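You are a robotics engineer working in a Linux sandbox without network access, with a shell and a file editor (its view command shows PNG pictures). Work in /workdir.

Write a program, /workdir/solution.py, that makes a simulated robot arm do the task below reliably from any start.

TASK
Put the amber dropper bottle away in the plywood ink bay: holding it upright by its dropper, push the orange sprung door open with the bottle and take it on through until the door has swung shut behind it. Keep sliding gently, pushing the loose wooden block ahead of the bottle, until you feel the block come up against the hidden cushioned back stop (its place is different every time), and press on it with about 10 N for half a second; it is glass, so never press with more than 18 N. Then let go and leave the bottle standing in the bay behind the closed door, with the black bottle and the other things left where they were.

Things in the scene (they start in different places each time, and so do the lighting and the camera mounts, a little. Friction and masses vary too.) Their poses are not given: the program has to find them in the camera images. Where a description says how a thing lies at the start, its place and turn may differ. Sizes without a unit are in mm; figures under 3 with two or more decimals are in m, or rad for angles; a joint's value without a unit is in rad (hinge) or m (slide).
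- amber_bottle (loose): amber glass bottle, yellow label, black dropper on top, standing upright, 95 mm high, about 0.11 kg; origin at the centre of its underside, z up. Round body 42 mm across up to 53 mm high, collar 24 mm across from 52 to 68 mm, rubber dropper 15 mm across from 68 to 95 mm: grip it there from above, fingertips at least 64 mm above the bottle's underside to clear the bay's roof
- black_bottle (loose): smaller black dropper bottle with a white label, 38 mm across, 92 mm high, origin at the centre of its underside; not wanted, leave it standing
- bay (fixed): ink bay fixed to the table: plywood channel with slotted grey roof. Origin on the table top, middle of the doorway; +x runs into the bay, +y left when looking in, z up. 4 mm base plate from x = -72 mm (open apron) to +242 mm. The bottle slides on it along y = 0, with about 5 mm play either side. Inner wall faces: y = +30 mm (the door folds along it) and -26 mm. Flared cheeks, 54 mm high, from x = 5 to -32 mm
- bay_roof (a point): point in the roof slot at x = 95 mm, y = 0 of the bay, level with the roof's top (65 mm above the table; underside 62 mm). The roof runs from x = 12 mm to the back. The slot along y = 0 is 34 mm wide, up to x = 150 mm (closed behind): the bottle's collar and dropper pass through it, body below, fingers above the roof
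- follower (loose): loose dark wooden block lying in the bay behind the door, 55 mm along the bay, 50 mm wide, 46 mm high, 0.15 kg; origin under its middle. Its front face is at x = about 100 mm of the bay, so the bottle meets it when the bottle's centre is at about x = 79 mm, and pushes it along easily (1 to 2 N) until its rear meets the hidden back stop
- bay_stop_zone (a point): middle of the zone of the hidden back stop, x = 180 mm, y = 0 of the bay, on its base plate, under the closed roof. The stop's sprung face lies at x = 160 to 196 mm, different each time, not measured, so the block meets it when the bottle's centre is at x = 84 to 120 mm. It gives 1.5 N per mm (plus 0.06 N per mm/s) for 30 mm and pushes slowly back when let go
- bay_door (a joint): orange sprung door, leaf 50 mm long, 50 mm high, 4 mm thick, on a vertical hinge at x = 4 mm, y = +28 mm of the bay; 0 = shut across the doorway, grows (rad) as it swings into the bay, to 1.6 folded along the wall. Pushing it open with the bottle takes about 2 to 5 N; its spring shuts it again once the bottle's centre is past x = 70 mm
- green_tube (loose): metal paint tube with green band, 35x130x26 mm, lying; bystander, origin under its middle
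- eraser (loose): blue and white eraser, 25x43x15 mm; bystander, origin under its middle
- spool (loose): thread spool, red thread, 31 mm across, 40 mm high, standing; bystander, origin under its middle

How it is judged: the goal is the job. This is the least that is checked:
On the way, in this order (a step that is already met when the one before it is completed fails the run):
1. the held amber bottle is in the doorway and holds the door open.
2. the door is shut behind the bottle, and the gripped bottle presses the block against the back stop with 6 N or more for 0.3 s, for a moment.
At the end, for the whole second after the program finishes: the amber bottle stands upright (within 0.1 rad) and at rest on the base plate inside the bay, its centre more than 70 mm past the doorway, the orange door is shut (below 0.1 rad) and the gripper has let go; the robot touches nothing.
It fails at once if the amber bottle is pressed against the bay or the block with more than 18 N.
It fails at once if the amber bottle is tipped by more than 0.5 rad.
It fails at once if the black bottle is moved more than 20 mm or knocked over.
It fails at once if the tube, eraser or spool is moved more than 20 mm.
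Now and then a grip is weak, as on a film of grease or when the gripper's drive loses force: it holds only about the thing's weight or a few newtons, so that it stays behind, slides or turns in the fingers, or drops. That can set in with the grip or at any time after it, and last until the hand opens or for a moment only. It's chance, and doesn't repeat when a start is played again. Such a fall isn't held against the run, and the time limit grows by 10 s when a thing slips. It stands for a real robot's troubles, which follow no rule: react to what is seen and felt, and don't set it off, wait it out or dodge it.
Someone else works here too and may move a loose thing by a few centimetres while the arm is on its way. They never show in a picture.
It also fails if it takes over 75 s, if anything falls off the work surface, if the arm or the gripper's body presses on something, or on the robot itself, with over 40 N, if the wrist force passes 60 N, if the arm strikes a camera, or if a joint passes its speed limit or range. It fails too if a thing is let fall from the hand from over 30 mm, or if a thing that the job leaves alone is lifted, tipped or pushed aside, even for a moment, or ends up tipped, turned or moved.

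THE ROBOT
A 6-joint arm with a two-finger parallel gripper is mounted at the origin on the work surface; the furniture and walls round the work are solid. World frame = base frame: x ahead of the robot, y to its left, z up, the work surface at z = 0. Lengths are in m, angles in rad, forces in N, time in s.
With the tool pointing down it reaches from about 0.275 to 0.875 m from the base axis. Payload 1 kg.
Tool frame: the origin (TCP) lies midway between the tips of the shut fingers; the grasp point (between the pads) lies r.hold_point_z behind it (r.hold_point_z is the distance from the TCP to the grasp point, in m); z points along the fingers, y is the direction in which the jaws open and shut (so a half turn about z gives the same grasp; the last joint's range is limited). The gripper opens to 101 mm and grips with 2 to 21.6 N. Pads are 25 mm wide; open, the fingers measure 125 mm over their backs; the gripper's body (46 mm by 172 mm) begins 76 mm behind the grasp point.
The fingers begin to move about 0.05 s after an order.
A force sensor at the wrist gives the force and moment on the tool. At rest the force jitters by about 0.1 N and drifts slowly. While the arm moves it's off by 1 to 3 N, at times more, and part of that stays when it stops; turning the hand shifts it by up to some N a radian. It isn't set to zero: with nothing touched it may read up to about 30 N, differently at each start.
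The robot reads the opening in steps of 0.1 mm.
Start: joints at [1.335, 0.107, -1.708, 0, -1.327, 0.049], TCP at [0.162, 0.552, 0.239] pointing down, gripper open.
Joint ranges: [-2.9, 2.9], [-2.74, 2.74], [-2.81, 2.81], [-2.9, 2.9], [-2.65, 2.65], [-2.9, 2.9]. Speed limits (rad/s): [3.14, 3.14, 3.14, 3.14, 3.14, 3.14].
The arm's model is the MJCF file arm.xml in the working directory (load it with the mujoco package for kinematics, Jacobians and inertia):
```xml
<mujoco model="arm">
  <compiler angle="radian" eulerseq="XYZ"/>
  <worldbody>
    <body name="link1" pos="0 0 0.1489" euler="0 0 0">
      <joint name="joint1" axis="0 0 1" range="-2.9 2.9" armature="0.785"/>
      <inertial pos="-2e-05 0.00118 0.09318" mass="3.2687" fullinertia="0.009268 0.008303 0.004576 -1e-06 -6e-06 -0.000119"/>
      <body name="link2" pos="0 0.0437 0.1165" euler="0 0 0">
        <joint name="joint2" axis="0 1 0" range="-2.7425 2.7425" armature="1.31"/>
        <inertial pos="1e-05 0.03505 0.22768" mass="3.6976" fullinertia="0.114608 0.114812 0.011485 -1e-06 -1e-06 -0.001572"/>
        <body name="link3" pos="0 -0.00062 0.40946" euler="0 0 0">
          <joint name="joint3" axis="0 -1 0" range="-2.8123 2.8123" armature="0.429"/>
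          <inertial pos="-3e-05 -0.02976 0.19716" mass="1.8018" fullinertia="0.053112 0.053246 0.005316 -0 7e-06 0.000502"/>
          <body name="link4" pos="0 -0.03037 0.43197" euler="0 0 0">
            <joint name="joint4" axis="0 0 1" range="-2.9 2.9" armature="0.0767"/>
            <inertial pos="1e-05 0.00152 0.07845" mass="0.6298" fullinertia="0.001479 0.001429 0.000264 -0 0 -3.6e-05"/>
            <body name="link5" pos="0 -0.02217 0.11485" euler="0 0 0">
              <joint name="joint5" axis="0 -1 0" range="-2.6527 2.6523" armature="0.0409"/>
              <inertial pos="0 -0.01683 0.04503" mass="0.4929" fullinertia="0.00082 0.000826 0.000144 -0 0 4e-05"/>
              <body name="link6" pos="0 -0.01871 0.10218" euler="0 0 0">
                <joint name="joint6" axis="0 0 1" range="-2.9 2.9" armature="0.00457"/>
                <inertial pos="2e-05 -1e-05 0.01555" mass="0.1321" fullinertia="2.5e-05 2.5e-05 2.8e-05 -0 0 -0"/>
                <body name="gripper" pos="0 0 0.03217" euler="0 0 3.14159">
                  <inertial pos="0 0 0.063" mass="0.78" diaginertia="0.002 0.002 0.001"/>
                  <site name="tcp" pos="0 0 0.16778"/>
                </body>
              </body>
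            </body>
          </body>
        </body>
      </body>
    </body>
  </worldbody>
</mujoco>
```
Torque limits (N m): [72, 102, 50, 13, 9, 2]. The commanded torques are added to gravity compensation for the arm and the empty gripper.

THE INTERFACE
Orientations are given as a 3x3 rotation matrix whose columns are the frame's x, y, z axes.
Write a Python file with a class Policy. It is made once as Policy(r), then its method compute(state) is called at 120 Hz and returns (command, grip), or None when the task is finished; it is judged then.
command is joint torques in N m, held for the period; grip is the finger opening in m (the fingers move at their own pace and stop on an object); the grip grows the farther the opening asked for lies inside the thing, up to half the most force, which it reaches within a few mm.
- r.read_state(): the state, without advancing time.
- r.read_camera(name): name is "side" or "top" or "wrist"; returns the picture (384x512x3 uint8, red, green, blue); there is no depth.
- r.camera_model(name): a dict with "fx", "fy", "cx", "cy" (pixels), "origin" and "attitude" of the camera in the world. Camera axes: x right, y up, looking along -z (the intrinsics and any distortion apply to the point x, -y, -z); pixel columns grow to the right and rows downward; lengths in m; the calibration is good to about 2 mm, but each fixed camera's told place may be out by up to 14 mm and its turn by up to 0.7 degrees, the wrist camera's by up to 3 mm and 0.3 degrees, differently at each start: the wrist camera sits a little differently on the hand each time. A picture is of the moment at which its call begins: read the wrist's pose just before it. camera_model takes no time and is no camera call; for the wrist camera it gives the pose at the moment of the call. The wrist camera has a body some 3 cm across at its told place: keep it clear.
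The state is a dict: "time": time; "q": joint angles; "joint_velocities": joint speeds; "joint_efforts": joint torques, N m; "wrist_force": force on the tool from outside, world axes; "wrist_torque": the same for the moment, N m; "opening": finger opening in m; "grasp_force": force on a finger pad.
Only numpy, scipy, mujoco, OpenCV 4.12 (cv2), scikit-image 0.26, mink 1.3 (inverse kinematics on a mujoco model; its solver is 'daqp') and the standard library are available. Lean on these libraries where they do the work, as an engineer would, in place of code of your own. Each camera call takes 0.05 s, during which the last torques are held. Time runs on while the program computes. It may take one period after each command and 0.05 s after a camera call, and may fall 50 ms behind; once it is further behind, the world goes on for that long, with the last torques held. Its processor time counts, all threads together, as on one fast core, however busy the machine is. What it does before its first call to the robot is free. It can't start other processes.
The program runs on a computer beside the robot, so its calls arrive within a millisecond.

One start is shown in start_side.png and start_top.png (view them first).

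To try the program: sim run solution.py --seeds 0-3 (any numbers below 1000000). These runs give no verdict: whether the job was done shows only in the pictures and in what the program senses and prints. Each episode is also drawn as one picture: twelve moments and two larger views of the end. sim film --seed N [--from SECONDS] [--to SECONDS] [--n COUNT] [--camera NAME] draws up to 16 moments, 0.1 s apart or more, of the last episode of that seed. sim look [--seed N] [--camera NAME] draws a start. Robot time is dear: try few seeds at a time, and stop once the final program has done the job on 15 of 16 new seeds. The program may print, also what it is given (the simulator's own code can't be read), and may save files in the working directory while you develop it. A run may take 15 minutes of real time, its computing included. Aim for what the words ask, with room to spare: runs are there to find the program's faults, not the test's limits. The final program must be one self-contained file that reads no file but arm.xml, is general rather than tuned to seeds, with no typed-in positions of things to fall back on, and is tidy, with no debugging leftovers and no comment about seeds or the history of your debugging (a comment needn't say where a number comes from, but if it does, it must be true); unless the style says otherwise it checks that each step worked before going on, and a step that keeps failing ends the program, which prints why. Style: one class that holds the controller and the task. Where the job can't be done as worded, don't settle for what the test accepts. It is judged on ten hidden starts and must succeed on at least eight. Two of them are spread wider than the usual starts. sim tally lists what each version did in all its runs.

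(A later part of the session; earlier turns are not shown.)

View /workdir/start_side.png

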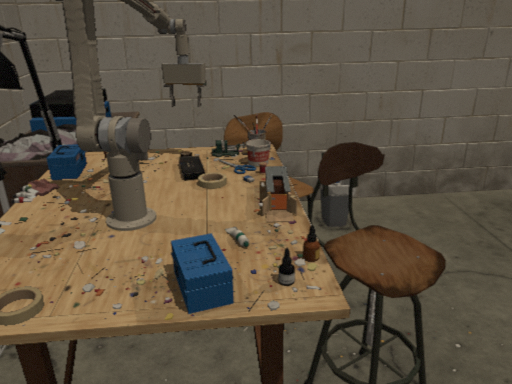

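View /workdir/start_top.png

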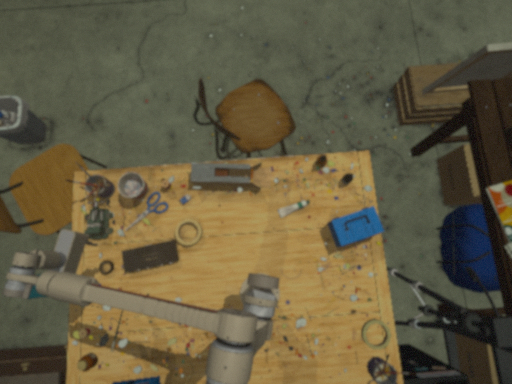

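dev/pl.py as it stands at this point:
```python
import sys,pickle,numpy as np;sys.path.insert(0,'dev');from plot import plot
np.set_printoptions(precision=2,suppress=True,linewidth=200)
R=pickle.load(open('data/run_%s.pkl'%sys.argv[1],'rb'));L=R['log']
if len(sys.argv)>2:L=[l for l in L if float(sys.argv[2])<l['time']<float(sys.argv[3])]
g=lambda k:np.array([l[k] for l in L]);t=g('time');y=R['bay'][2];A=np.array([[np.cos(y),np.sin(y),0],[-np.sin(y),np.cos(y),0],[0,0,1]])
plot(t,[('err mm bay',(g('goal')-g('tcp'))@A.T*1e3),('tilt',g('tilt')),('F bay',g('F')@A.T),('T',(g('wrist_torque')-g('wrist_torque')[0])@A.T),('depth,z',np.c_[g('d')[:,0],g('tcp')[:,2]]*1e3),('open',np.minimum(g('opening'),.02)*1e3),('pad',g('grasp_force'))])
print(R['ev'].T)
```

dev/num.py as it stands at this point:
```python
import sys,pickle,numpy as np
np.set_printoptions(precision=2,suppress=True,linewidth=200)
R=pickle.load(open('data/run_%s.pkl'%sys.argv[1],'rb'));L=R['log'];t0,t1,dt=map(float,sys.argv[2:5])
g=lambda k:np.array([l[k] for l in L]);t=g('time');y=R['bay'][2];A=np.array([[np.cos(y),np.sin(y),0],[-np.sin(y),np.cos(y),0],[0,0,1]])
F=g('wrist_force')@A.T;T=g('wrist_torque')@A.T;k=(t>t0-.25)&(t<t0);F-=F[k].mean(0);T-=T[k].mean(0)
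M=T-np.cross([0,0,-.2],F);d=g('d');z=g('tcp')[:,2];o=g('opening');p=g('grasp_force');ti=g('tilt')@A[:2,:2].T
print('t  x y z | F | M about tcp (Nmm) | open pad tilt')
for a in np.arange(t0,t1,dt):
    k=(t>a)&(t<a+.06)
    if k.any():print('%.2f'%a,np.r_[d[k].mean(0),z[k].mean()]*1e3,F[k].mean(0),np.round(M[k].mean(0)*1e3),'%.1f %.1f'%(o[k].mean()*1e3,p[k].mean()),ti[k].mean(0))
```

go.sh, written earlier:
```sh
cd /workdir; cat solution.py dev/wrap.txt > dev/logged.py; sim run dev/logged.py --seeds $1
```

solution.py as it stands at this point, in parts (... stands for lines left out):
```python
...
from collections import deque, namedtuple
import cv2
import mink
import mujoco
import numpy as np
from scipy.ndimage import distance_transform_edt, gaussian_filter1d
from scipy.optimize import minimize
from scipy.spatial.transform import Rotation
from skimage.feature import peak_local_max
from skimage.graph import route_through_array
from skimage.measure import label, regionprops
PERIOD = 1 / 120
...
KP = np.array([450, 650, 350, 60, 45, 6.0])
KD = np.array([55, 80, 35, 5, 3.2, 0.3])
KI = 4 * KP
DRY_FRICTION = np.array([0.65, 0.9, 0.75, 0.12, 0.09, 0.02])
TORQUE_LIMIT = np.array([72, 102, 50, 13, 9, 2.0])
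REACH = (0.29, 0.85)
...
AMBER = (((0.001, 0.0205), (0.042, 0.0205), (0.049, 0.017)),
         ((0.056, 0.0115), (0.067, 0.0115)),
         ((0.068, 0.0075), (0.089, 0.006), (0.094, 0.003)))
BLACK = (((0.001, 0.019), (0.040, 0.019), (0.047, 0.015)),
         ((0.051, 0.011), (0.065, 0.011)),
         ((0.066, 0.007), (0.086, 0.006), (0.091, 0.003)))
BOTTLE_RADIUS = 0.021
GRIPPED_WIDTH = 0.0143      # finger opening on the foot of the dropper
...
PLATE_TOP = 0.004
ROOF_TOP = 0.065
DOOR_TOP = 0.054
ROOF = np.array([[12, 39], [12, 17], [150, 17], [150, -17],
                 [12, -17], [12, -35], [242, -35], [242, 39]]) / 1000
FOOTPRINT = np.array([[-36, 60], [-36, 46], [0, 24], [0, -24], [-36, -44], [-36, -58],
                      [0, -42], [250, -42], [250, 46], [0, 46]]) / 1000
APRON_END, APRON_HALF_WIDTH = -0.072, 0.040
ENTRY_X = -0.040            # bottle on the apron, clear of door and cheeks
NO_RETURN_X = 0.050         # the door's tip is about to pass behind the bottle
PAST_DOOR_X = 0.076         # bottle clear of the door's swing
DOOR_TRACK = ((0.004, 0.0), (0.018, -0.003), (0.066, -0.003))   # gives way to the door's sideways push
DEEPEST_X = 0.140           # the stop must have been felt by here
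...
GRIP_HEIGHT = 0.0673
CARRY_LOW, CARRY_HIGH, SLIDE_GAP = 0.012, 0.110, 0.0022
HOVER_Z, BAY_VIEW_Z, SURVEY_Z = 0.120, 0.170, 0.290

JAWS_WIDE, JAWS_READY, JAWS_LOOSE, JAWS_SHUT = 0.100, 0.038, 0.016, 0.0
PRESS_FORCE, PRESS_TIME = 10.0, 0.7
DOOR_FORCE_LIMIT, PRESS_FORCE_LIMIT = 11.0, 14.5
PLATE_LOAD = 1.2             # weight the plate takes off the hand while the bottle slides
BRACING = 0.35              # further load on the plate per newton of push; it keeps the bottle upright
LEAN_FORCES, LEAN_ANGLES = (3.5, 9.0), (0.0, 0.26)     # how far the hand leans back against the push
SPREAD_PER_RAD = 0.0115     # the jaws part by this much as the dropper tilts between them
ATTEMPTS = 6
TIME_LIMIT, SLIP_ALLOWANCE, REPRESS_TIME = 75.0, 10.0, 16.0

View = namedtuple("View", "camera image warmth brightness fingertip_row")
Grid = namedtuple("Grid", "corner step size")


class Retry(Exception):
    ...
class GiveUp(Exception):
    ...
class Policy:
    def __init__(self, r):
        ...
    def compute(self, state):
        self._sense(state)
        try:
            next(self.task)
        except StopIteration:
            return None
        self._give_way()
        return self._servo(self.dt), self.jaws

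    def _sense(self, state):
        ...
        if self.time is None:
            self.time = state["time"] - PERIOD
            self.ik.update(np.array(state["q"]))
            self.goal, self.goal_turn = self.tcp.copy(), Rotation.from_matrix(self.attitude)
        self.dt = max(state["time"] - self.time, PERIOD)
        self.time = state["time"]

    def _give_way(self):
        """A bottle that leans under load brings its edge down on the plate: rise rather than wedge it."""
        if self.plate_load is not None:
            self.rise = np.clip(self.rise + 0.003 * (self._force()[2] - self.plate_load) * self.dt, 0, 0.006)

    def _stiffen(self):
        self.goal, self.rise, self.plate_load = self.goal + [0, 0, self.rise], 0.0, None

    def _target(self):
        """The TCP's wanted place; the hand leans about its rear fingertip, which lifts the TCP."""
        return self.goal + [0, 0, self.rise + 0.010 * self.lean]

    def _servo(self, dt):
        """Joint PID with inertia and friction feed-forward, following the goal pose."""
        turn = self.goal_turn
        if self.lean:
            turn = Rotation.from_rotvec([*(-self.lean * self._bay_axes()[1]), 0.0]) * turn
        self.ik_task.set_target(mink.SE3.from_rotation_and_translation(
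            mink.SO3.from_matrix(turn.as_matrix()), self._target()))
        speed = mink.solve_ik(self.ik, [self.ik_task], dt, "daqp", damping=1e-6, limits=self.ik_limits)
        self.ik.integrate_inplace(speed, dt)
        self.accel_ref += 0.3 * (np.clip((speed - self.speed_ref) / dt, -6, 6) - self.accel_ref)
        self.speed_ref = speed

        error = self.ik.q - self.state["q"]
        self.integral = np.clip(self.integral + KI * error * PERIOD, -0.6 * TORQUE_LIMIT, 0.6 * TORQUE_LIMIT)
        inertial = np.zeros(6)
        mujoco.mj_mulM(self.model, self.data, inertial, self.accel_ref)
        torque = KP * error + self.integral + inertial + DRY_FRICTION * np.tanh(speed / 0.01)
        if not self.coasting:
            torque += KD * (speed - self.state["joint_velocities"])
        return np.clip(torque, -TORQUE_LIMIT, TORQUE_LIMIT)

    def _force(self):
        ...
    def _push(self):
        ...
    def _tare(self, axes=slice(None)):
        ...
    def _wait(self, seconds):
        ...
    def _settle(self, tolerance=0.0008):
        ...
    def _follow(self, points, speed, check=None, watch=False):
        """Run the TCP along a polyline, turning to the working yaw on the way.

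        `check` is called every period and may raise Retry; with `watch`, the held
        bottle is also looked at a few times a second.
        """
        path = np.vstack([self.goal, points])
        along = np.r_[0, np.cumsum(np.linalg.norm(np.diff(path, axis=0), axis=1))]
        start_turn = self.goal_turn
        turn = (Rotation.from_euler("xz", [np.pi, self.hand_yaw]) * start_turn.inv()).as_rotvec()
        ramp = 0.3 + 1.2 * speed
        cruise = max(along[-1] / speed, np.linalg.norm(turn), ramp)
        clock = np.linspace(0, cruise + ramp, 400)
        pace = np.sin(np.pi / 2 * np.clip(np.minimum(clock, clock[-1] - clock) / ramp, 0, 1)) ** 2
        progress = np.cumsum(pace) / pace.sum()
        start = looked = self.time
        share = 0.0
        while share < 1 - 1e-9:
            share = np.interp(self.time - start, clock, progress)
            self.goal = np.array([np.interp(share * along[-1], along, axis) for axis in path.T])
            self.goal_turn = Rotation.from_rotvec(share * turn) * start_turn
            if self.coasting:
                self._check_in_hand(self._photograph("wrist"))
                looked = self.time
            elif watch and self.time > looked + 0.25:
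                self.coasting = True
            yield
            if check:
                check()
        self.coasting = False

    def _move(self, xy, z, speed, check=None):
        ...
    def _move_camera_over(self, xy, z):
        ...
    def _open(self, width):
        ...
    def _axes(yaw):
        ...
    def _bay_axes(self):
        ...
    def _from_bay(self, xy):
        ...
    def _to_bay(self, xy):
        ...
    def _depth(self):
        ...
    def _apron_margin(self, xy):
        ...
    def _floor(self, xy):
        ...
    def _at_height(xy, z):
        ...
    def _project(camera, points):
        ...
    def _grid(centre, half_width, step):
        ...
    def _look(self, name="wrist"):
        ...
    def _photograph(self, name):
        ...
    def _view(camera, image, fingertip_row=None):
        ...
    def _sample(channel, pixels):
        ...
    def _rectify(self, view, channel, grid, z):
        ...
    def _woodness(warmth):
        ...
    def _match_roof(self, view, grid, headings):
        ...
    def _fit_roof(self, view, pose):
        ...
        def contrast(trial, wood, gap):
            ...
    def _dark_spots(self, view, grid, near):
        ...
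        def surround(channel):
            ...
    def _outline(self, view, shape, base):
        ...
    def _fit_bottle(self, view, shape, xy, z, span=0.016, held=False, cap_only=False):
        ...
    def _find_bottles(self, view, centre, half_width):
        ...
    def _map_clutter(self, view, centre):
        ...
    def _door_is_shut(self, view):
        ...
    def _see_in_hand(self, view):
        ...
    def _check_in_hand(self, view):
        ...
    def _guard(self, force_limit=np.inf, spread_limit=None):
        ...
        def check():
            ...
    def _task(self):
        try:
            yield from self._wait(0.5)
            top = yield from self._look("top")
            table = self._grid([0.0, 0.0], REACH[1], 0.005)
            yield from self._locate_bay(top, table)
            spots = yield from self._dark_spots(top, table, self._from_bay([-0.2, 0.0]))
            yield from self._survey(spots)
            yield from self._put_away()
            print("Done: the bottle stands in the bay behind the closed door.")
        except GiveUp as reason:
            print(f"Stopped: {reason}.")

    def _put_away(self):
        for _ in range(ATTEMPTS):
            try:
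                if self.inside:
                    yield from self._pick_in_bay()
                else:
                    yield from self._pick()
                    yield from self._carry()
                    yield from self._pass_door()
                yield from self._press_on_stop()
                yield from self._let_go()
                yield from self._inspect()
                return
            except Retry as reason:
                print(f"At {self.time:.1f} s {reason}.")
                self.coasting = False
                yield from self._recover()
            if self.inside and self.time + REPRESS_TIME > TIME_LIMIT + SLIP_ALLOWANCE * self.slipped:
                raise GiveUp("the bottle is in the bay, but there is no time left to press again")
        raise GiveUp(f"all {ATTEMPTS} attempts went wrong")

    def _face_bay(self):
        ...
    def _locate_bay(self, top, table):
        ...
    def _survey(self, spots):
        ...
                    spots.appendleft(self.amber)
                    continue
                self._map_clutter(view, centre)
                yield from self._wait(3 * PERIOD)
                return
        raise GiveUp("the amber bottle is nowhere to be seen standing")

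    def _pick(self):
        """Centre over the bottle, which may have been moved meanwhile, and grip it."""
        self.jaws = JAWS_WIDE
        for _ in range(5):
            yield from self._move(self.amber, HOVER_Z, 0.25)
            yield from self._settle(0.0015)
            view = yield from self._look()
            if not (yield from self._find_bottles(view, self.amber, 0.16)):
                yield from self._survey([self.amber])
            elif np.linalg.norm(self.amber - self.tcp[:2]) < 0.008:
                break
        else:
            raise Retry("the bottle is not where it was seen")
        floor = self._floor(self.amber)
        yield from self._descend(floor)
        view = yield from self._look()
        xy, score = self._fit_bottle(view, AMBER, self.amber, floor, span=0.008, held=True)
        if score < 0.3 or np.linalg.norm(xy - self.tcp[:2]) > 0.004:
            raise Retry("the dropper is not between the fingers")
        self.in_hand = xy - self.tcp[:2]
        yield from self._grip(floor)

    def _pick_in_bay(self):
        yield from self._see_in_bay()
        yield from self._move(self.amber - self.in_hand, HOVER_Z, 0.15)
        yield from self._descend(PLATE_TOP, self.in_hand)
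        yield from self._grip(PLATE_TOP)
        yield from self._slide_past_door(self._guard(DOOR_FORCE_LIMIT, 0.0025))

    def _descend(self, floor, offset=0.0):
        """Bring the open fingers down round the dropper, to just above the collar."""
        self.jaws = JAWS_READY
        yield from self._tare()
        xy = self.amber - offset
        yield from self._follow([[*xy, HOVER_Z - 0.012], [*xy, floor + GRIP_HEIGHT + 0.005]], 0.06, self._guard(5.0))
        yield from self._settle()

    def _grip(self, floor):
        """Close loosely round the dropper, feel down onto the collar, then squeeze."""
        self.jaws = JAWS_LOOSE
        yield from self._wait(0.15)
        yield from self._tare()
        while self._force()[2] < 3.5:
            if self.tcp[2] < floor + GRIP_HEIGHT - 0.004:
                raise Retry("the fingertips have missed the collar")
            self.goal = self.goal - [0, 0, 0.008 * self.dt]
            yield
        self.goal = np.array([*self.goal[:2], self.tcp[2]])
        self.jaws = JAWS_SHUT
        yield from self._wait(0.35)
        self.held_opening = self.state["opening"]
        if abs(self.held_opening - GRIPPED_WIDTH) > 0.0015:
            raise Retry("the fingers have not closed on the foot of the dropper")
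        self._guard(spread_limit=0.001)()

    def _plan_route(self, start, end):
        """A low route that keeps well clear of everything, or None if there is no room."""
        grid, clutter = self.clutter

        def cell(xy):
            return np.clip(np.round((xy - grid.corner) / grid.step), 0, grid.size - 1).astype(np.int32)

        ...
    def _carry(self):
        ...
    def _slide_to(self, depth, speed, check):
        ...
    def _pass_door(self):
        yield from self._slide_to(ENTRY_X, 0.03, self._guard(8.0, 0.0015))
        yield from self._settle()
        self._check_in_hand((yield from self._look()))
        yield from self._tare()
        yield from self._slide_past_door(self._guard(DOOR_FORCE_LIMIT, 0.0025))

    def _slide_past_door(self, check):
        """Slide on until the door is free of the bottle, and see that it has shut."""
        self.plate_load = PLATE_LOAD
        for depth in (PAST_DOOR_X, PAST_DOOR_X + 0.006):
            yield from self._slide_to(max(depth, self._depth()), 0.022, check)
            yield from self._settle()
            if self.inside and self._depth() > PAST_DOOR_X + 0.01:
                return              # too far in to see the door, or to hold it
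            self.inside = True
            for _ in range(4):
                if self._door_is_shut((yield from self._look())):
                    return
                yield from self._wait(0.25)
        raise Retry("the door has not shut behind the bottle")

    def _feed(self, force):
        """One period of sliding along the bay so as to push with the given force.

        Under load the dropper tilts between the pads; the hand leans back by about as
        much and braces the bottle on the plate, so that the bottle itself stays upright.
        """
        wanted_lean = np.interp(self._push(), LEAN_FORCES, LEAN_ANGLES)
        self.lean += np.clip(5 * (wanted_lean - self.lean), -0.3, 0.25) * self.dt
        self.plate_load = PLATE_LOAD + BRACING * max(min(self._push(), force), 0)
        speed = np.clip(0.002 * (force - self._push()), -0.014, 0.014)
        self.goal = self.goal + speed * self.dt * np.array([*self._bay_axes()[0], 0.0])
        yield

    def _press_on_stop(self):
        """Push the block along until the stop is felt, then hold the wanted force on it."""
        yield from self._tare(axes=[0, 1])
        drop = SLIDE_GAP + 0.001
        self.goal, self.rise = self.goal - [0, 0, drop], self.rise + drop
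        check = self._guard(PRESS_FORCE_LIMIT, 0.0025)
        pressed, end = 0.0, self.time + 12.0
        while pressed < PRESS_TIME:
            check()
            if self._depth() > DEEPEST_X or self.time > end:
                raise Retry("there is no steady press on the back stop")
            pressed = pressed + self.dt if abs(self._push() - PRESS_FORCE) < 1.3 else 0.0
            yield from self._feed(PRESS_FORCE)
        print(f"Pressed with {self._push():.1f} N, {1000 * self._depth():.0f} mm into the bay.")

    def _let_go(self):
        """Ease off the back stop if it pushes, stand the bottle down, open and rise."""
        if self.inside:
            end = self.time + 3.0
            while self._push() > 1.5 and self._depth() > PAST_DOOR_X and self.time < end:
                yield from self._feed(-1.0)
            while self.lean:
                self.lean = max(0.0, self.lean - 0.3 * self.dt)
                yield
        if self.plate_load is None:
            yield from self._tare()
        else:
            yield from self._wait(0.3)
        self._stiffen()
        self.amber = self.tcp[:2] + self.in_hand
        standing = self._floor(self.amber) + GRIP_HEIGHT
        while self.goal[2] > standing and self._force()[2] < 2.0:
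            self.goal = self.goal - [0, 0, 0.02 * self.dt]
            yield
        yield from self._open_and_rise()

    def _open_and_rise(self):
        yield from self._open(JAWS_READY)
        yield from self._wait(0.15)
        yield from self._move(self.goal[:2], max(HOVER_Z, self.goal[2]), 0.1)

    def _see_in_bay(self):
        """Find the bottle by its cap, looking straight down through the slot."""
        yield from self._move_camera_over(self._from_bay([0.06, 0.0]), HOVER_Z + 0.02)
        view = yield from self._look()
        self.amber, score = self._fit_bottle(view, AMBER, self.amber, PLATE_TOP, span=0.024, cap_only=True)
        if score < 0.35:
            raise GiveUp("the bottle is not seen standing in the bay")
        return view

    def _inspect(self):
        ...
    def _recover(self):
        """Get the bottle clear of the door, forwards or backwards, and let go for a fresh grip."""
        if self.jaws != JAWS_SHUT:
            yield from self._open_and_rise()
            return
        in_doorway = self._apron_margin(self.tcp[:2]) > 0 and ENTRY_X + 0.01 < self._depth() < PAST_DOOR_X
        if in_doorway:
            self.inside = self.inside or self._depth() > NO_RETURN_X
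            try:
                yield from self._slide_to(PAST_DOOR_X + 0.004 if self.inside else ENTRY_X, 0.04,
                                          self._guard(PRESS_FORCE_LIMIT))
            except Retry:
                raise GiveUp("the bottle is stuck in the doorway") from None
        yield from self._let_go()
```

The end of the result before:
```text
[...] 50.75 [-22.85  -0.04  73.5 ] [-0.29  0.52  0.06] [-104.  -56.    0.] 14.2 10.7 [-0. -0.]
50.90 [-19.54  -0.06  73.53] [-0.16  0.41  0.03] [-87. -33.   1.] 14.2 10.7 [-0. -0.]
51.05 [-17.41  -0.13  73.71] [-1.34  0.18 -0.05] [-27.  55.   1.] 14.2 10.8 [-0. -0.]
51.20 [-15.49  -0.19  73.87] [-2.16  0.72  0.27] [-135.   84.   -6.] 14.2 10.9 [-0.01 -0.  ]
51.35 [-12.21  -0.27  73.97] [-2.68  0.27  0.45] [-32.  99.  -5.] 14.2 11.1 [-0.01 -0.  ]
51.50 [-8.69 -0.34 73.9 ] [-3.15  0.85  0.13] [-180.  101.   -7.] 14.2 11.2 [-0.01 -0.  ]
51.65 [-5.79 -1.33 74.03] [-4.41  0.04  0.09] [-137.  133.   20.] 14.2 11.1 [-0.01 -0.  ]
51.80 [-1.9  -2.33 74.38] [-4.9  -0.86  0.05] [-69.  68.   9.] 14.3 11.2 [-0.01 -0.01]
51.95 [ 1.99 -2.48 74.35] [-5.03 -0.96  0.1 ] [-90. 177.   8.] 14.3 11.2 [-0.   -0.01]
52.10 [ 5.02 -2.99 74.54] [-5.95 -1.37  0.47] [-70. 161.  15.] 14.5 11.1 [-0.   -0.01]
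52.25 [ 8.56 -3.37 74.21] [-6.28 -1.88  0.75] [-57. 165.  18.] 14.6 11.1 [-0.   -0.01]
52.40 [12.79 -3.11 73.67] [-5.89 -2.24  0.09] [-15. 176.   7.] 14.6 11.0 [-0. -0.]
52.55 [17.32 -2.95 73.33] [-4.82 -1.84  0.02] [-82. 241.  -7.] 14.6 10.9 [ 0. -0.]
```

```bash
cd /workdir; python - <<'E'
s=open('solution.py').read()
def rep(a,b):
    global s
    assert s.count(a)==1,(s.count(a),a)
    s=s.replace(a,b)
rep("LEAN_FORCES, LEAN_ANGLES = (3.5, 9.0), (0.0, 0.26)     # how far the hand leans back against the push\n","MAX_LEAN = 0.27             # how far the hand may lean back to keep the bottle upright\n")
a=s.index("    def _give_way(self):");b=s.index("    def _target(self):")
s=s[:a]+'''    def _comply(self):
        """Keep a bottle that is pushed along the bay upright, and keep it from wedging.

        Under load the dropper tilts between the pads, which shows in the opening: the hand
        leans back by as much.  It also gives way upwards when the plate pushes too hard.
        """
        if self.plate_load is None:
            return
        tilt = np.clip((self.state["opening"] - self.held_opening) / SPREAD_PER_RAD, 0, MAX_LEAN)
        self.lean += np.clip(5 * (tilt - self.lean), -0.3, 0.3) * self.dt
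        self.rise = np.clip(self.rise + 0.003 * (self._force()[2] - self.plate_load) * self.dt, 0, 0.007)

    def _stiffen(self):
        """Stop complying and stay in the present pose."""
        self.goal, self.goal_turn = self._target(), self._target_turn()
        self.rise, self.lean, self.plate_load = 0.0, 0.0, None

    def _target_turn(self):
        if not self.lean:
            return self.goal_turn
        return Rotation.from_rotvec([*(-self.lean * self._bay_axes()[1]), 0.0]) * self.goal_turn

'''+s[b:]
rep("self._give_way()","self._comply()")
rep('''        turn = self.goal_turn
        if self.lean:
            turn = Rotation.from_rotvec([*(-self.lean * self._bay_axes()[1]), 0.0]) * turn
''','')
rep("from_matrix(turn.as_matrix())","from_matrix(self._target_turn().as_matrix())")
a=s.index('        """One period of sliding');b=s.index("        self.plate_load = PLATE_LOAD + BRACING")
s=s[:a]+'        """One period of sliding along the bay so as to push with the given force."""\n'+s[b:]
rep('''            while self.lean:
                self.lean = max(0.0, self.lean - 0.3 * self.dt)
                yield
''','')
rep("ramp = 0.3 + 1.2 * speed","ramp = np.clip(np.sqrt(along[-1] / 0.5), 0.15, 0.3 + 1.2 * speed)")
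rep("looked + 0.25","looked + 0.45")
rep("self.tcp[:2]) < 0.008:\n                break","self.tcp[:2]) < 0.015:\n                break")
a=s.index("    def _pick(self):");b=s.index("    def _grip(self")
s=s[:a]+'''    def _pick(self):
        """Grip the bottle, from where the fingers are if they are still round its dropper."""
        if self.goal[2] > HOVER_Z - 0.02 or not (yield from self._centre_on_dropper()):
            yield from self._hover()
            yield from self._descend(self.amber)
            if not (yield from self._centre_on_dropper()):
                raise Retry("the dropper is not between the fingers")
        yield from self._grip()

    def _hover(self):
        """Get above the bottle, which may have been moved since it was last seen."""
        yield from self._rise_clear()
        self.jaws = JAWS_WIDE
        for _ in range(5):
            yield from self._move(self.amber, HOVER_Z, 0.25)
            yield from self._settle(0.0015)
            view = yield from self._look()
            if not (yield from self._find_bottles(view, self.amber, 0.16)):
                yield from self._survey([self.amber])
            elif np.linalg.norm(self.amber - self.tcp[:2]) < 0.015:
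                return
        raise Retry("the bottle is not where it was seen")

    def _rise_clear(self):
        if self.goal[2] < HOVER_Z - 0.001:
            yield from self._move(self.goal[:2], HOVER_Z, 0.1)

    def _above_collar(self):
        return self._floor(self.amber) + GRIP_HEIGHT + 0.004

    def _descend(self, xy):
        """Bring the open fingers down round the dropper, to just above the collar."""
        self.jaws = JAWS_READY
        yield from self._move(xy, HOVER_Z - 0.012, 0.1)
        yield from self._tare()
        yield from self._move(xy, self._above_collar(), 0.06, self._guard(5.0))

    def _centre_on_dropper(self):
        """Take a close look; if the dropper is between the fingers, centre on it and return True."""
        yield from self._settle(0.0015)
        view = yield from self._look()
        xy, score = self._fit_bottle(view, AMBER, self.tcp[:2], self._floor(self.amber), span=0.012, held=True)
        if score < 0.38 or np.linalg.norm(xy - self.tcp[:2]) > 0.011:
            return False
        self.amber, self.in_hand = xy, np.zeros(2)
        yield from self._move(self.goal[:2], self._above_collar(), 0.05)
        yield from self._move(xy, self._above_collar(), 0.05)
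        return True

    def _pick_in_bay(self):
        yield from self._see_in_bay()
        yield from self._move(self.amber - self.in_hand, HOVER_Z, 0.15)
        yield from self._descend(self.amber - self.in_hand)
        yield from self._grip()
        yield from self._slide_past_door()

'''+s[b:]
rep("def _grip(self, floor):","def _grip(self):")
rep('''        self.jaws = JAWS_LOOSE
        yield from self._wait(0.15)
''','''        self.jaws = JAWS_LOOSE
        yield from self._wait(0.1)
''')
rep("self.tcp[2] < floor + GRIP_HEIGHT - 0.004","self.tcp[2] < self._floor(self.amber) + GRIP_HEIGHT - 0.005")
rep("yield from self._slide_past_door(self._guard(DOOR_FORCE_LIMIT, 0.0025))","yield from self._slide_past_door()")
rep("def _slide_past_door(self, check):","def _slide_past_door(self):")
rep("0.022, check)","0.022, self._guard(DOOR_FORCE_LIMIT, 0.002))")
rep("PRESS_FORCE_LIMIT, 0.0025)","PRESS_FORCE_LIMIT, 0.002)")
rep("stand the bottle down, open and rise.","stand the bottle down and open.")
rep('''        yield from self._open_and_rise()

    def _open_and_rise(self):
        yield from self._open(JAWS_READY)
        yield from self._wait(0.15)
        yield from self._move(self.goal[:2], max(HOVER_Z, self.goal[2]), 0.1)
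''','''        yield from self._open(JAWS_READY)
        yield from self._wait(0.15)
''')
rep('''through the slot."""
''','''through the slot."""
        yield from self._rise_clear()
''')
rep('''            yield from self._open_and_rise()
            return
''','''            yield from self._open(JAWS_READY)
            yield from self._rise_clear()
            return
''')
rep('''            if self.inside and self.time + REPRESS_TIME > TIME_LIMIT + SLIP_ALLOWANCE * self.slipped:
                raise GiveUp''','''            if self.inside and self.time + REPRESS_TIME > TIME_LIMIT + SLIP_ALLOWANCE * self.slipped:
                raise GiveUp''')
rep('''            print(f"Stopped: {reason}.")
''','''            print(f"Stopped: {reason}.")
            if self.jaws != JAWS_SHUT:
                yield from self._rise_clear()
''')
rep("10.0, 16.0","10.0, 14.0")
open('solution.py','w').write(s)
E
sh dev/go.sh 25; sh dev/go.sh 3;  python dev/pl.py 3105 10 70 >/dev/null; python dev/num.py 630 26 33 .2
```

View /tmp/p.png

```text
seed 25: ran (45.02 s, 0.19 s of it while the program computed)
  peaks (forces smoothed over 0.04 s; joint_speed as a share of its limit): {'wrist_N': 6.49, 'joint_speed': 0.33}
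  printed:
    At 14.1 s the bottle is sliding out of the fingers.
    At 29.0 s the bottle is sliding out of the fingers.
    At 33.2 s the dropper is not between the fingers.
    At 36.4 s the dropper is not between the fingers.
    At 39.6 s the dropper is not between the fingers.
    At 42.8 s the dropper is not between the fingers.
    Stopped: all 6 attempts went wrong.
    log 630 bay [ 0.459 -0.11   1.583] in_hand [-0.4  2.5] held 0.013915
    door F 6.9 Fz 4.1 open 13.8..17.5; inhand dev 0.6 score 0.66
seed 25 drawn, picture: /workdir/pics/film_26_25.png
1 run
seed 3: ran (36.3 s, 0.17 s of it while the program computed)
  peaks (forces smoothed over 0.04 s; joint_speed as a share of its limit): {'wrist_N': 10.49, 'joint_speed': 0.35}; upsets: ['amber_bottle was moved 25 mm at 8.4 s']
  printed:
    Pressed with 9.4 N, 110 mm into the bay.
    final [91.8 -1.6] 0.7
    Done: the bottle stands in the bay behind the closed door.
    log 3105 bay [ 0.433 -0.142  1.645] in_hand [-0.4  0.4] held 0.014157
    door F 7.1 Fz 1.6 open 14.0..14.9; press F 10.8 Fz 5.4 open 14.0..18.8; inhand dev 0.7 score 0.59
seed 3 drawn, picture: /workdir/pics/film_27_3.png
1 run
t  x y z | F | M about tcp (Nmm) | open pad tilt
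26.00 [ 9.55 -2.92 78.39] [-0.6 -0.4  0.2] [ 49. -83.   6.] 17.2 12.2 [ 0.2 -0. ]
26.20 [15.17 -3.6  78.73] [ 0.25 -0.12 -0.26] [-14. 122. -20.] 17.5 12.2 [ 0.24 -0.  ]
26.40 [20.64 -3.7  78.71] [ 0.86 -0.15 -0.82] [-68. 166. -42.] 17.5 11.8 [ 0.26 -0.  ]
26.60 [24.25 -3.91 78.66] [ 0.38 -0.53 -0.52] [-15.  60. -30.] 17.5 11.9 [ 0.26 -0.  ]
26.80 [30.33 -3.44 78.59] [ 1.62 -0.69 -0.18] [-27.  37. -65.] 17.4 11.3 [ 0.27 -0.  ]
27.00 [35.26 -2.62 78.57] [ 1.92 -1.07 -0.36] [ 22. -44. -68.] 17.3 11.0 [0.27 0.  ]
27.20 [39.5  -2.04 78.57] [ 2.77 -0.92 -0.28] [ -4.  31. -58.] 17.3 10.7 [0.27 0.  ]
27.40 [43.38 -2.19 78.55] [ 2.94 -0.76 -0.45] [ -5.  -0. -58.] 17.3 10.6 [0.27 0.  ]
27.60 [47.29 -2.45 78.52] [ 3.39 -0.38 -0.39] [-54.  31. -52.] 17.3 10.5 [0.27 0.  ]
27.80 [51.74 -2.35 78.49] [ 3.52 -0.57 -0.13] [-13. -61. -49.] 17.2 10.3 [0.27 0.  ]
28.00 [55.74 -2.7  78.48] [ 3.84 -0.82 -0.21] [ 17. -35. -49.] 17.2 10.1 [0.27 0.  ]
28.20 [59.77 -2.67 78.48] [ 4.06 -0.27 -0.4 ] [-94.  -5. -46.] 17.2 10.2 [0.27 0.  ]
28.40 [64.16 -2.97 78.45] [ 4.38 -0.7  -0.63] [-22. -96. -42.] 16.9 9.7 [0.27 0.  ]
28.60 [71.81 -0.01 79.53] [5.94 0.85 1.5 ] [-130. -190.   18.] 14.0 10.1 [0.22 0.01]
28.80 [74.27 -0.26 79.43] [6.33 0.64 1.36] [-110. -266.   15.] 13.7 10.1 [0.16 0.  ]
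29.00 [76.05  0.02 79.43] [6.71 0.47 1.08] [ -63. -225.   14.] 13.5 10.2 [0.1 0. ]
29.20 [75.88  0.31 79.61] [7.15 0.53 1.01] [ -23. -234.   25.] 13.3 10.2 [0.04 0.  ]
29.40 [74.6   0.95 79.12] [ 5.26  0.45 -0.69] [  25. -344.   33.] 17.8 0.1 [0.02 0.  ]
29.60 [74.93  0.98 79.24] [ 5.86  0.79 -0.37] [ -26. -288.   31.] 37.0 0.0 [0.02 0.  ]
29.80 [75.2   0.96 79.19] [ 5.58  0.77 -0.26] [ -24. -337.   33.] 38.0 0.0 [0.02 0.  ]
30.00 [75.5   1.02 79.12] [ 5.81  0.96 -0.48] [ -59. -286.   30.] 38.0 0.0 [0.03 0.  ]
30.20 [75.58  0.43 82.69] [ 5.84  0.83 -1.44] [ -14. -280.   32.] 38.0 0.0 [0.03 0.  ]
30.40 [ 75.36  -2.26 104.02] [ 5.83  0.9  -0.02] [ -52. -292.   33.] 38.0 0.0 [ 0.01 -0.01]
30.60 [ 75.49  -0.78 119.3 ] [6.18 0.94 0.32] [ -53. -236.   33.] 38.0 0.0 [ 0. -0.]
30.80 [ 75.49   0.22 119.56] [ 5.64  0.9  -0.67] [ -28. -331.   38.] 39.1 0.0 [0. 0.]
31.00 [ 78.5    0.61 119.99] [ 6.09  1.17 -0.51] [ -88. -265.   32.] 63.4 0.0 [ 0. -0.]
31.20 [ 78.33   0.46 120.07] [ 5.93  1.17 -0.6 ] [ -99. -275.   29.] 89.6 0.0 [ 0. -0.]
31.40 [ 78.37   0.47 120.08] [ 6.01  1.16 -0.46] [ -99. -269.   29.] 99.9 0.0 [ 0. -0.]
31.60 [ 78.33   0.43 120.04] [ 6.21  1.26 -0.24] [-105. -235.   29.] 99.6 0.0 [ 0. -0.]
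31.80 [ 74.08   1.03 106.2 ] [ 5.88  1.12 -2.01] [ -83. -272.   29.] 76.9 0.0 [0.   0.01]
32.00 [ 73.87  -0.84 107.92] [ 5.72  0.82 -0.56] [ -36. -323.   31.] 48.4 0.0 [-0.  0.]
32.20 [ 73.9   -0.93 108.  ] [ 5.77  0.63 -0.21] [   3. -316.   34.] 38.2 0.0 [-0.  0.]
32.40 [ 73.86  -2.54 103.58] [5.75 0.52 0.1 ] [  13. -316.   34.] 38.0 0.0 [-0. -0.]
32.60 [74.1  -1.23 90.44] [ 5.55  1.35 -0.16] [-130. -362.   31.] 38.0 0.0 [-0.  0.]
32.80 [74.22 -1.3  78.65] [ 5.74  0.51 -0.23] [  39. -322.   39.] 38.0 0.0 [-0. -0.]
```

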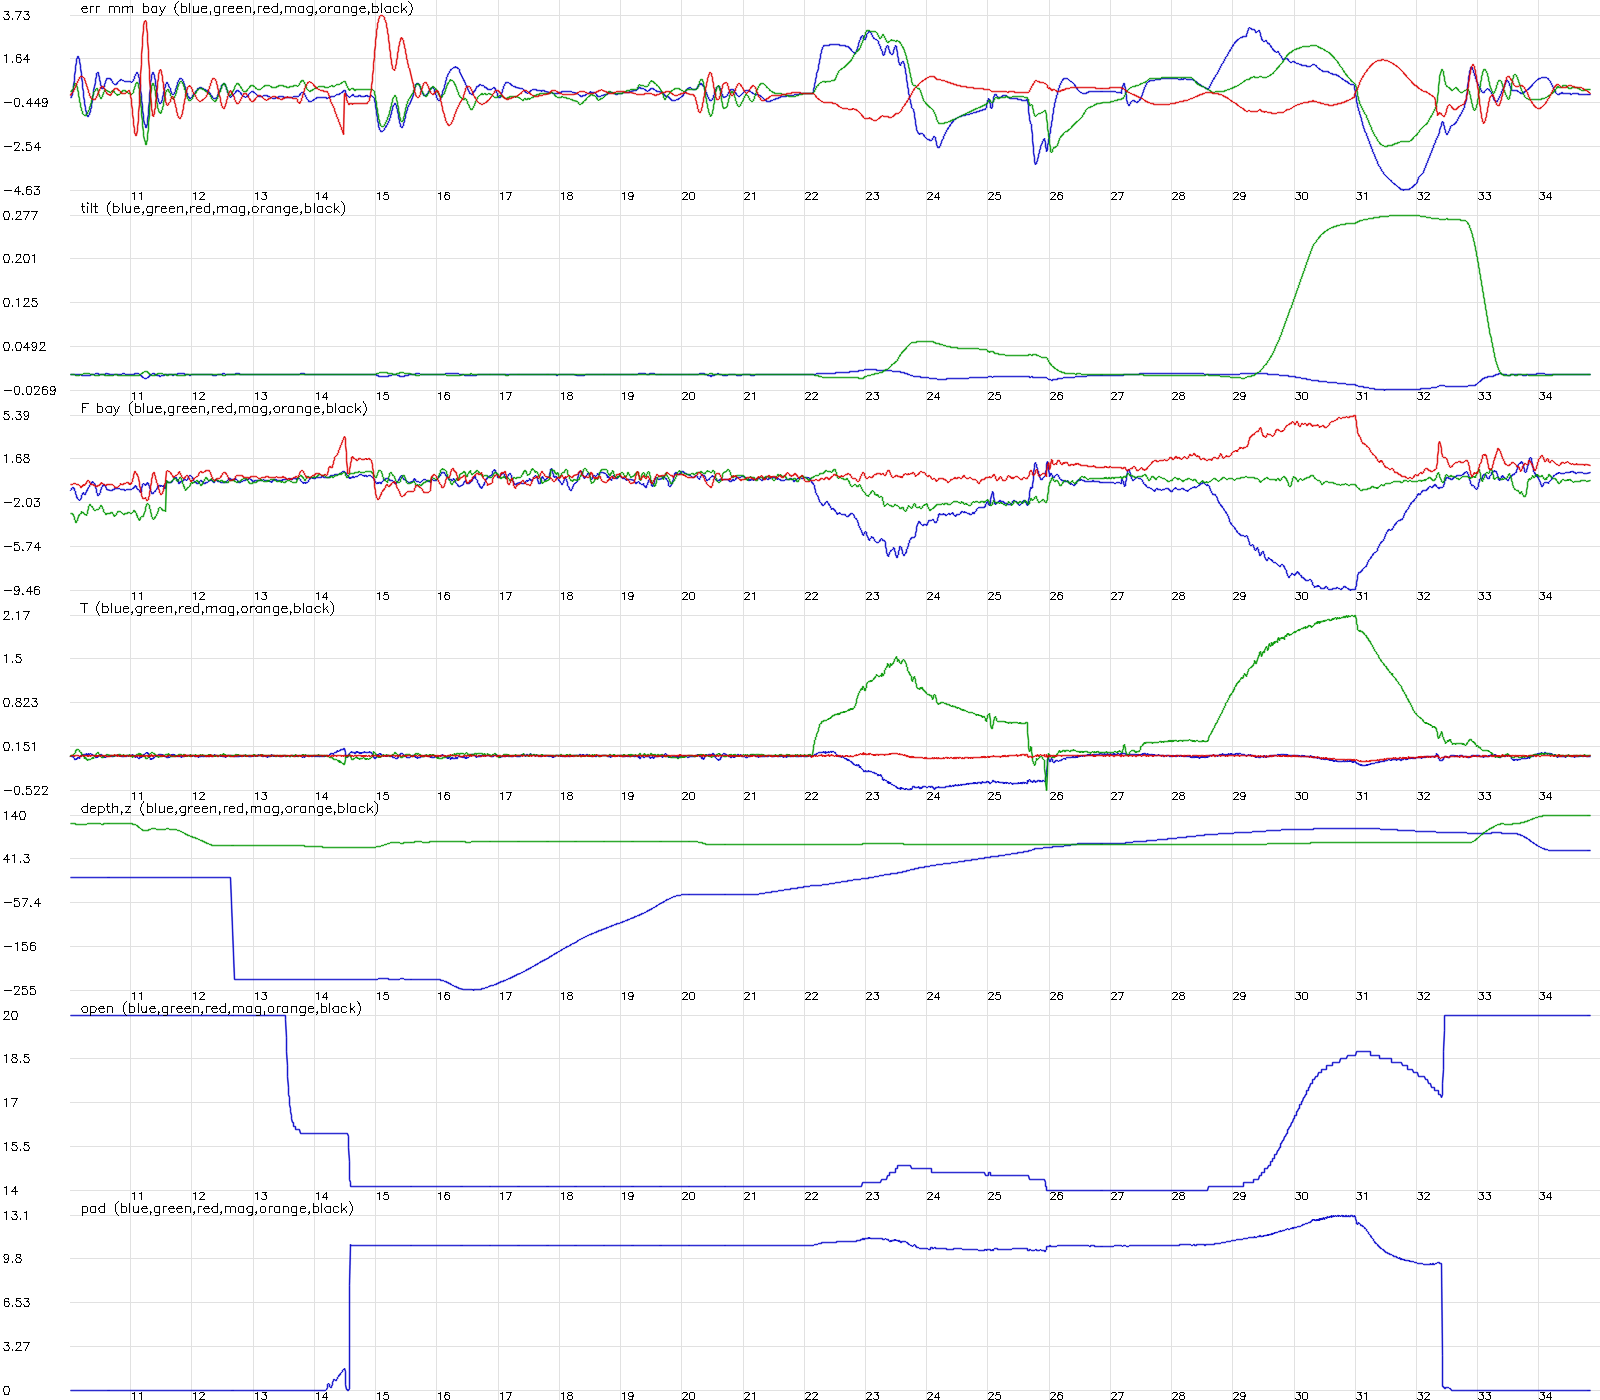

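```bash
cd /workdir; python - <<'E'
import pickle,numpy as np
R=pickle.load(open('data/run_630.pkl','rb'));L=R['log']
g=lambda k:np.array([l[k] for l in L]);t=g('time');j=g('jaws')
for i in np.where((j[1:]==0)&(j[:-1]>0))[0]:
    print('grip',t[i],g('tcp')[i],g('F')[i].round(1));print(g('grasp_force')[i:i+130:5].round(2));print((g('opening')[i:i+130:10]*1e3).round(1))
s=open('solution.py').read()
def rep(a,b):
    global s
    assert s.count(a)==1,(s.count(a),a)
    s=s.replace(a,b)
rep('''        in_doorway = self._apron_margin(self.tcp[:2]) > 0 and ENTRY_X + 0.01 < self._depth() < PAST_DOOR_X
        if in_doorway:
            self.inside = self.inside or self._depth() > NO_RETURN_X
''','''        depth = self._depth() if self._apron_margin(self.tcp[:2]) > 0 else -np.inf
        self.inside = self.inside or depth > NO_RETURN_X
        if ENTRY_X + 0.01 < depth < PAST_DOOR_X + 0.003:
''')
rep("np.clip(np.sqrt(along[-1] / 0.5), 0.15, 0.3 + 1.2 * speed)","min(0.1 + 1.8 * np.sqrt(along[-1]), 0.3 + 1.2 * speed)")
rep("BRACING = 0.35","BRACING = 0.40")
rep("PRESS_FORCE_LIMIT, 0.002)","PRESS_FORCE_LIMIT, 0.003)")
rep("while self._push() > 1.5 and","while self._push() > 3.0 and")
open('solution.py','w').write(s)
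E
python dev/num.py 630 24.2 26.4 .12
```

```text
grip 13.5 [ 0.44373098 -0.44024681  0.06722584] [-0.4  0.5  3.4]
[ 1.59  0.03  0.28 10.74 10.76 10.75 10.75 11.   11.   11.   10.99 10.96
 10.83 10.78 10.78 10.77 10.78 10.8  10.84 10.8  10.8  10.79 10.78 10.79
 10.8  10.82]
[16.  15.  14.  14.  14.  14.  13.9 13.8 13.4 13.4 13.4 13.4 13.4]
grip 17.1083 [ 0.44412751 -0.43847556  0.06711564] [-0.3  0.4  3.4]
[1.580e+00 1.000e-02 1.300e-01 1.082e+01 1.081e+01 1.080e+01 1.081e+01
 1.080e+01 1.080e+01 1.080e+01 1.080e+01 1.079e+01 1.076e+01 1.075e+01
 1.075e+01 1.075e+01 1.075e+01 1.075e+01 1.075e+01 1.075e+01 1.075e+01
 1.075e+01 1.075e+01 1.075e+01 1.075e+01 1.075e+01]
[16.  15.  13.9 13.9 13.9 13.9 13.9 13.9 13.9 13.9 13.9 13.9 13.9]
t  x y z | F | M about tcp (Nmm) | open pad tilt
24.20 [-28.56  -1.04  74.64] [-0.33 -0.02  0.49] [ -3. -41.   2.] 13.8 7.1 [-0. -0.]
24.32 [-26.01  -0.94  74.64] [-0.27  0.12  0.63] [-43. -11.   0.] 13.8 7.1 [-0. -0.]
24.44 [-23.38  -0.71  74.66] [-0.4  -0.02  0.73] [-15. -34.   0.] 13.8 7.1 [-0. -0.]
24.56 [-20.55  -0.42  74.66] [-0.37 -0.43  0.72] [ 77. -32.   5.] 13.8 7.1 [-0. -0.]
24.68 [-18.02  -0.23  74.67] [-0.41 -0.23  0.52] [33. 53.  8.] 13.8 7.1 [-0. -0.]
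24.80 [-16.13  -0.52  74.95] [-1.49 -0.53  0.65] [65. 47.  6.] 13.9 7.1 [-0. -0.]
24.92 [-14.45  -0.48  75.23] [-2.14 -0.24  0.59] [-11.  33.  -2.] 14.0 7.1 [-0. -0.]
25.04 [-11.85  -0.5   75.77] [-2.13 -0.7   1.02] [ 83. 145.   6.] 14.5 7.1 [ 0.01 -0.  ]
25.16 [-8.83 -0.6  76.53] [-2.58 -0.79  0.9 ] [103.  96.   5.] 15.2 7.1 [ 0.04 -0.  ]
25.28 [-6.96 -0.76 76.87] [-3.7  -0.49  0.98] [ 47. 182.  11.] 15.4 11.1 [ 0.07 -0.  ]
25.40 [-4.16 -0.62 76.8 ] [-4.3  -0.46  0.03] [ -3. 187.   4.] 15.5 11.1 [ 0.1 -0. ]
25.52 [-0.57 -1.07 76.79] [-3.99 -0.8  -0.39] [-22. 244.  -7.] 15.5 11.1 [ 0.12 -0.  ]
25.64 [ 1.86 -1.49 76.91] [-4.99 -1.23 -0.32] [ 39. 231. -20.] 15.5 11.4 [ 0.12 -0.01]
25.76 [ 4.04 -1.79 77.1 ] [-5.72 -1.24 -0.26] [ 73. 229. -30.] 15.9 11.8 [ 0.13 -0.  ]
25.88 [ 6.67 -2.21 77.73] [-5.23 -0.63  0.61] [-13. 372. -36.] 16.5 12.0 [ 0.16 -0.  ]
26.00 [ 9.55 -2.92 78.39] [-6.13 -1.37  0.52] [ 96. 216. -27.] 17.2 12.2 [ 0.2 -0. ]
26.12 [12.49 -3.46 78.49] [-6.24 -0.94  0.76] [ 12. 262. -43.] 17.4 12.3 [ 0.23 -0.  ]
26.24 [16.31 -3.63 78.72] [-5.22 -1.2   0.29] [ 46. 412. -61.] 17.5 12.2 [ 0.25 -0.  ]
26.36 [19.78 -3.65 78.7 ] [-4.79 -1.17 -0.15] [-18. 426. -74.] 17.5 11.8 [ 0.26 -0.  ]
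```

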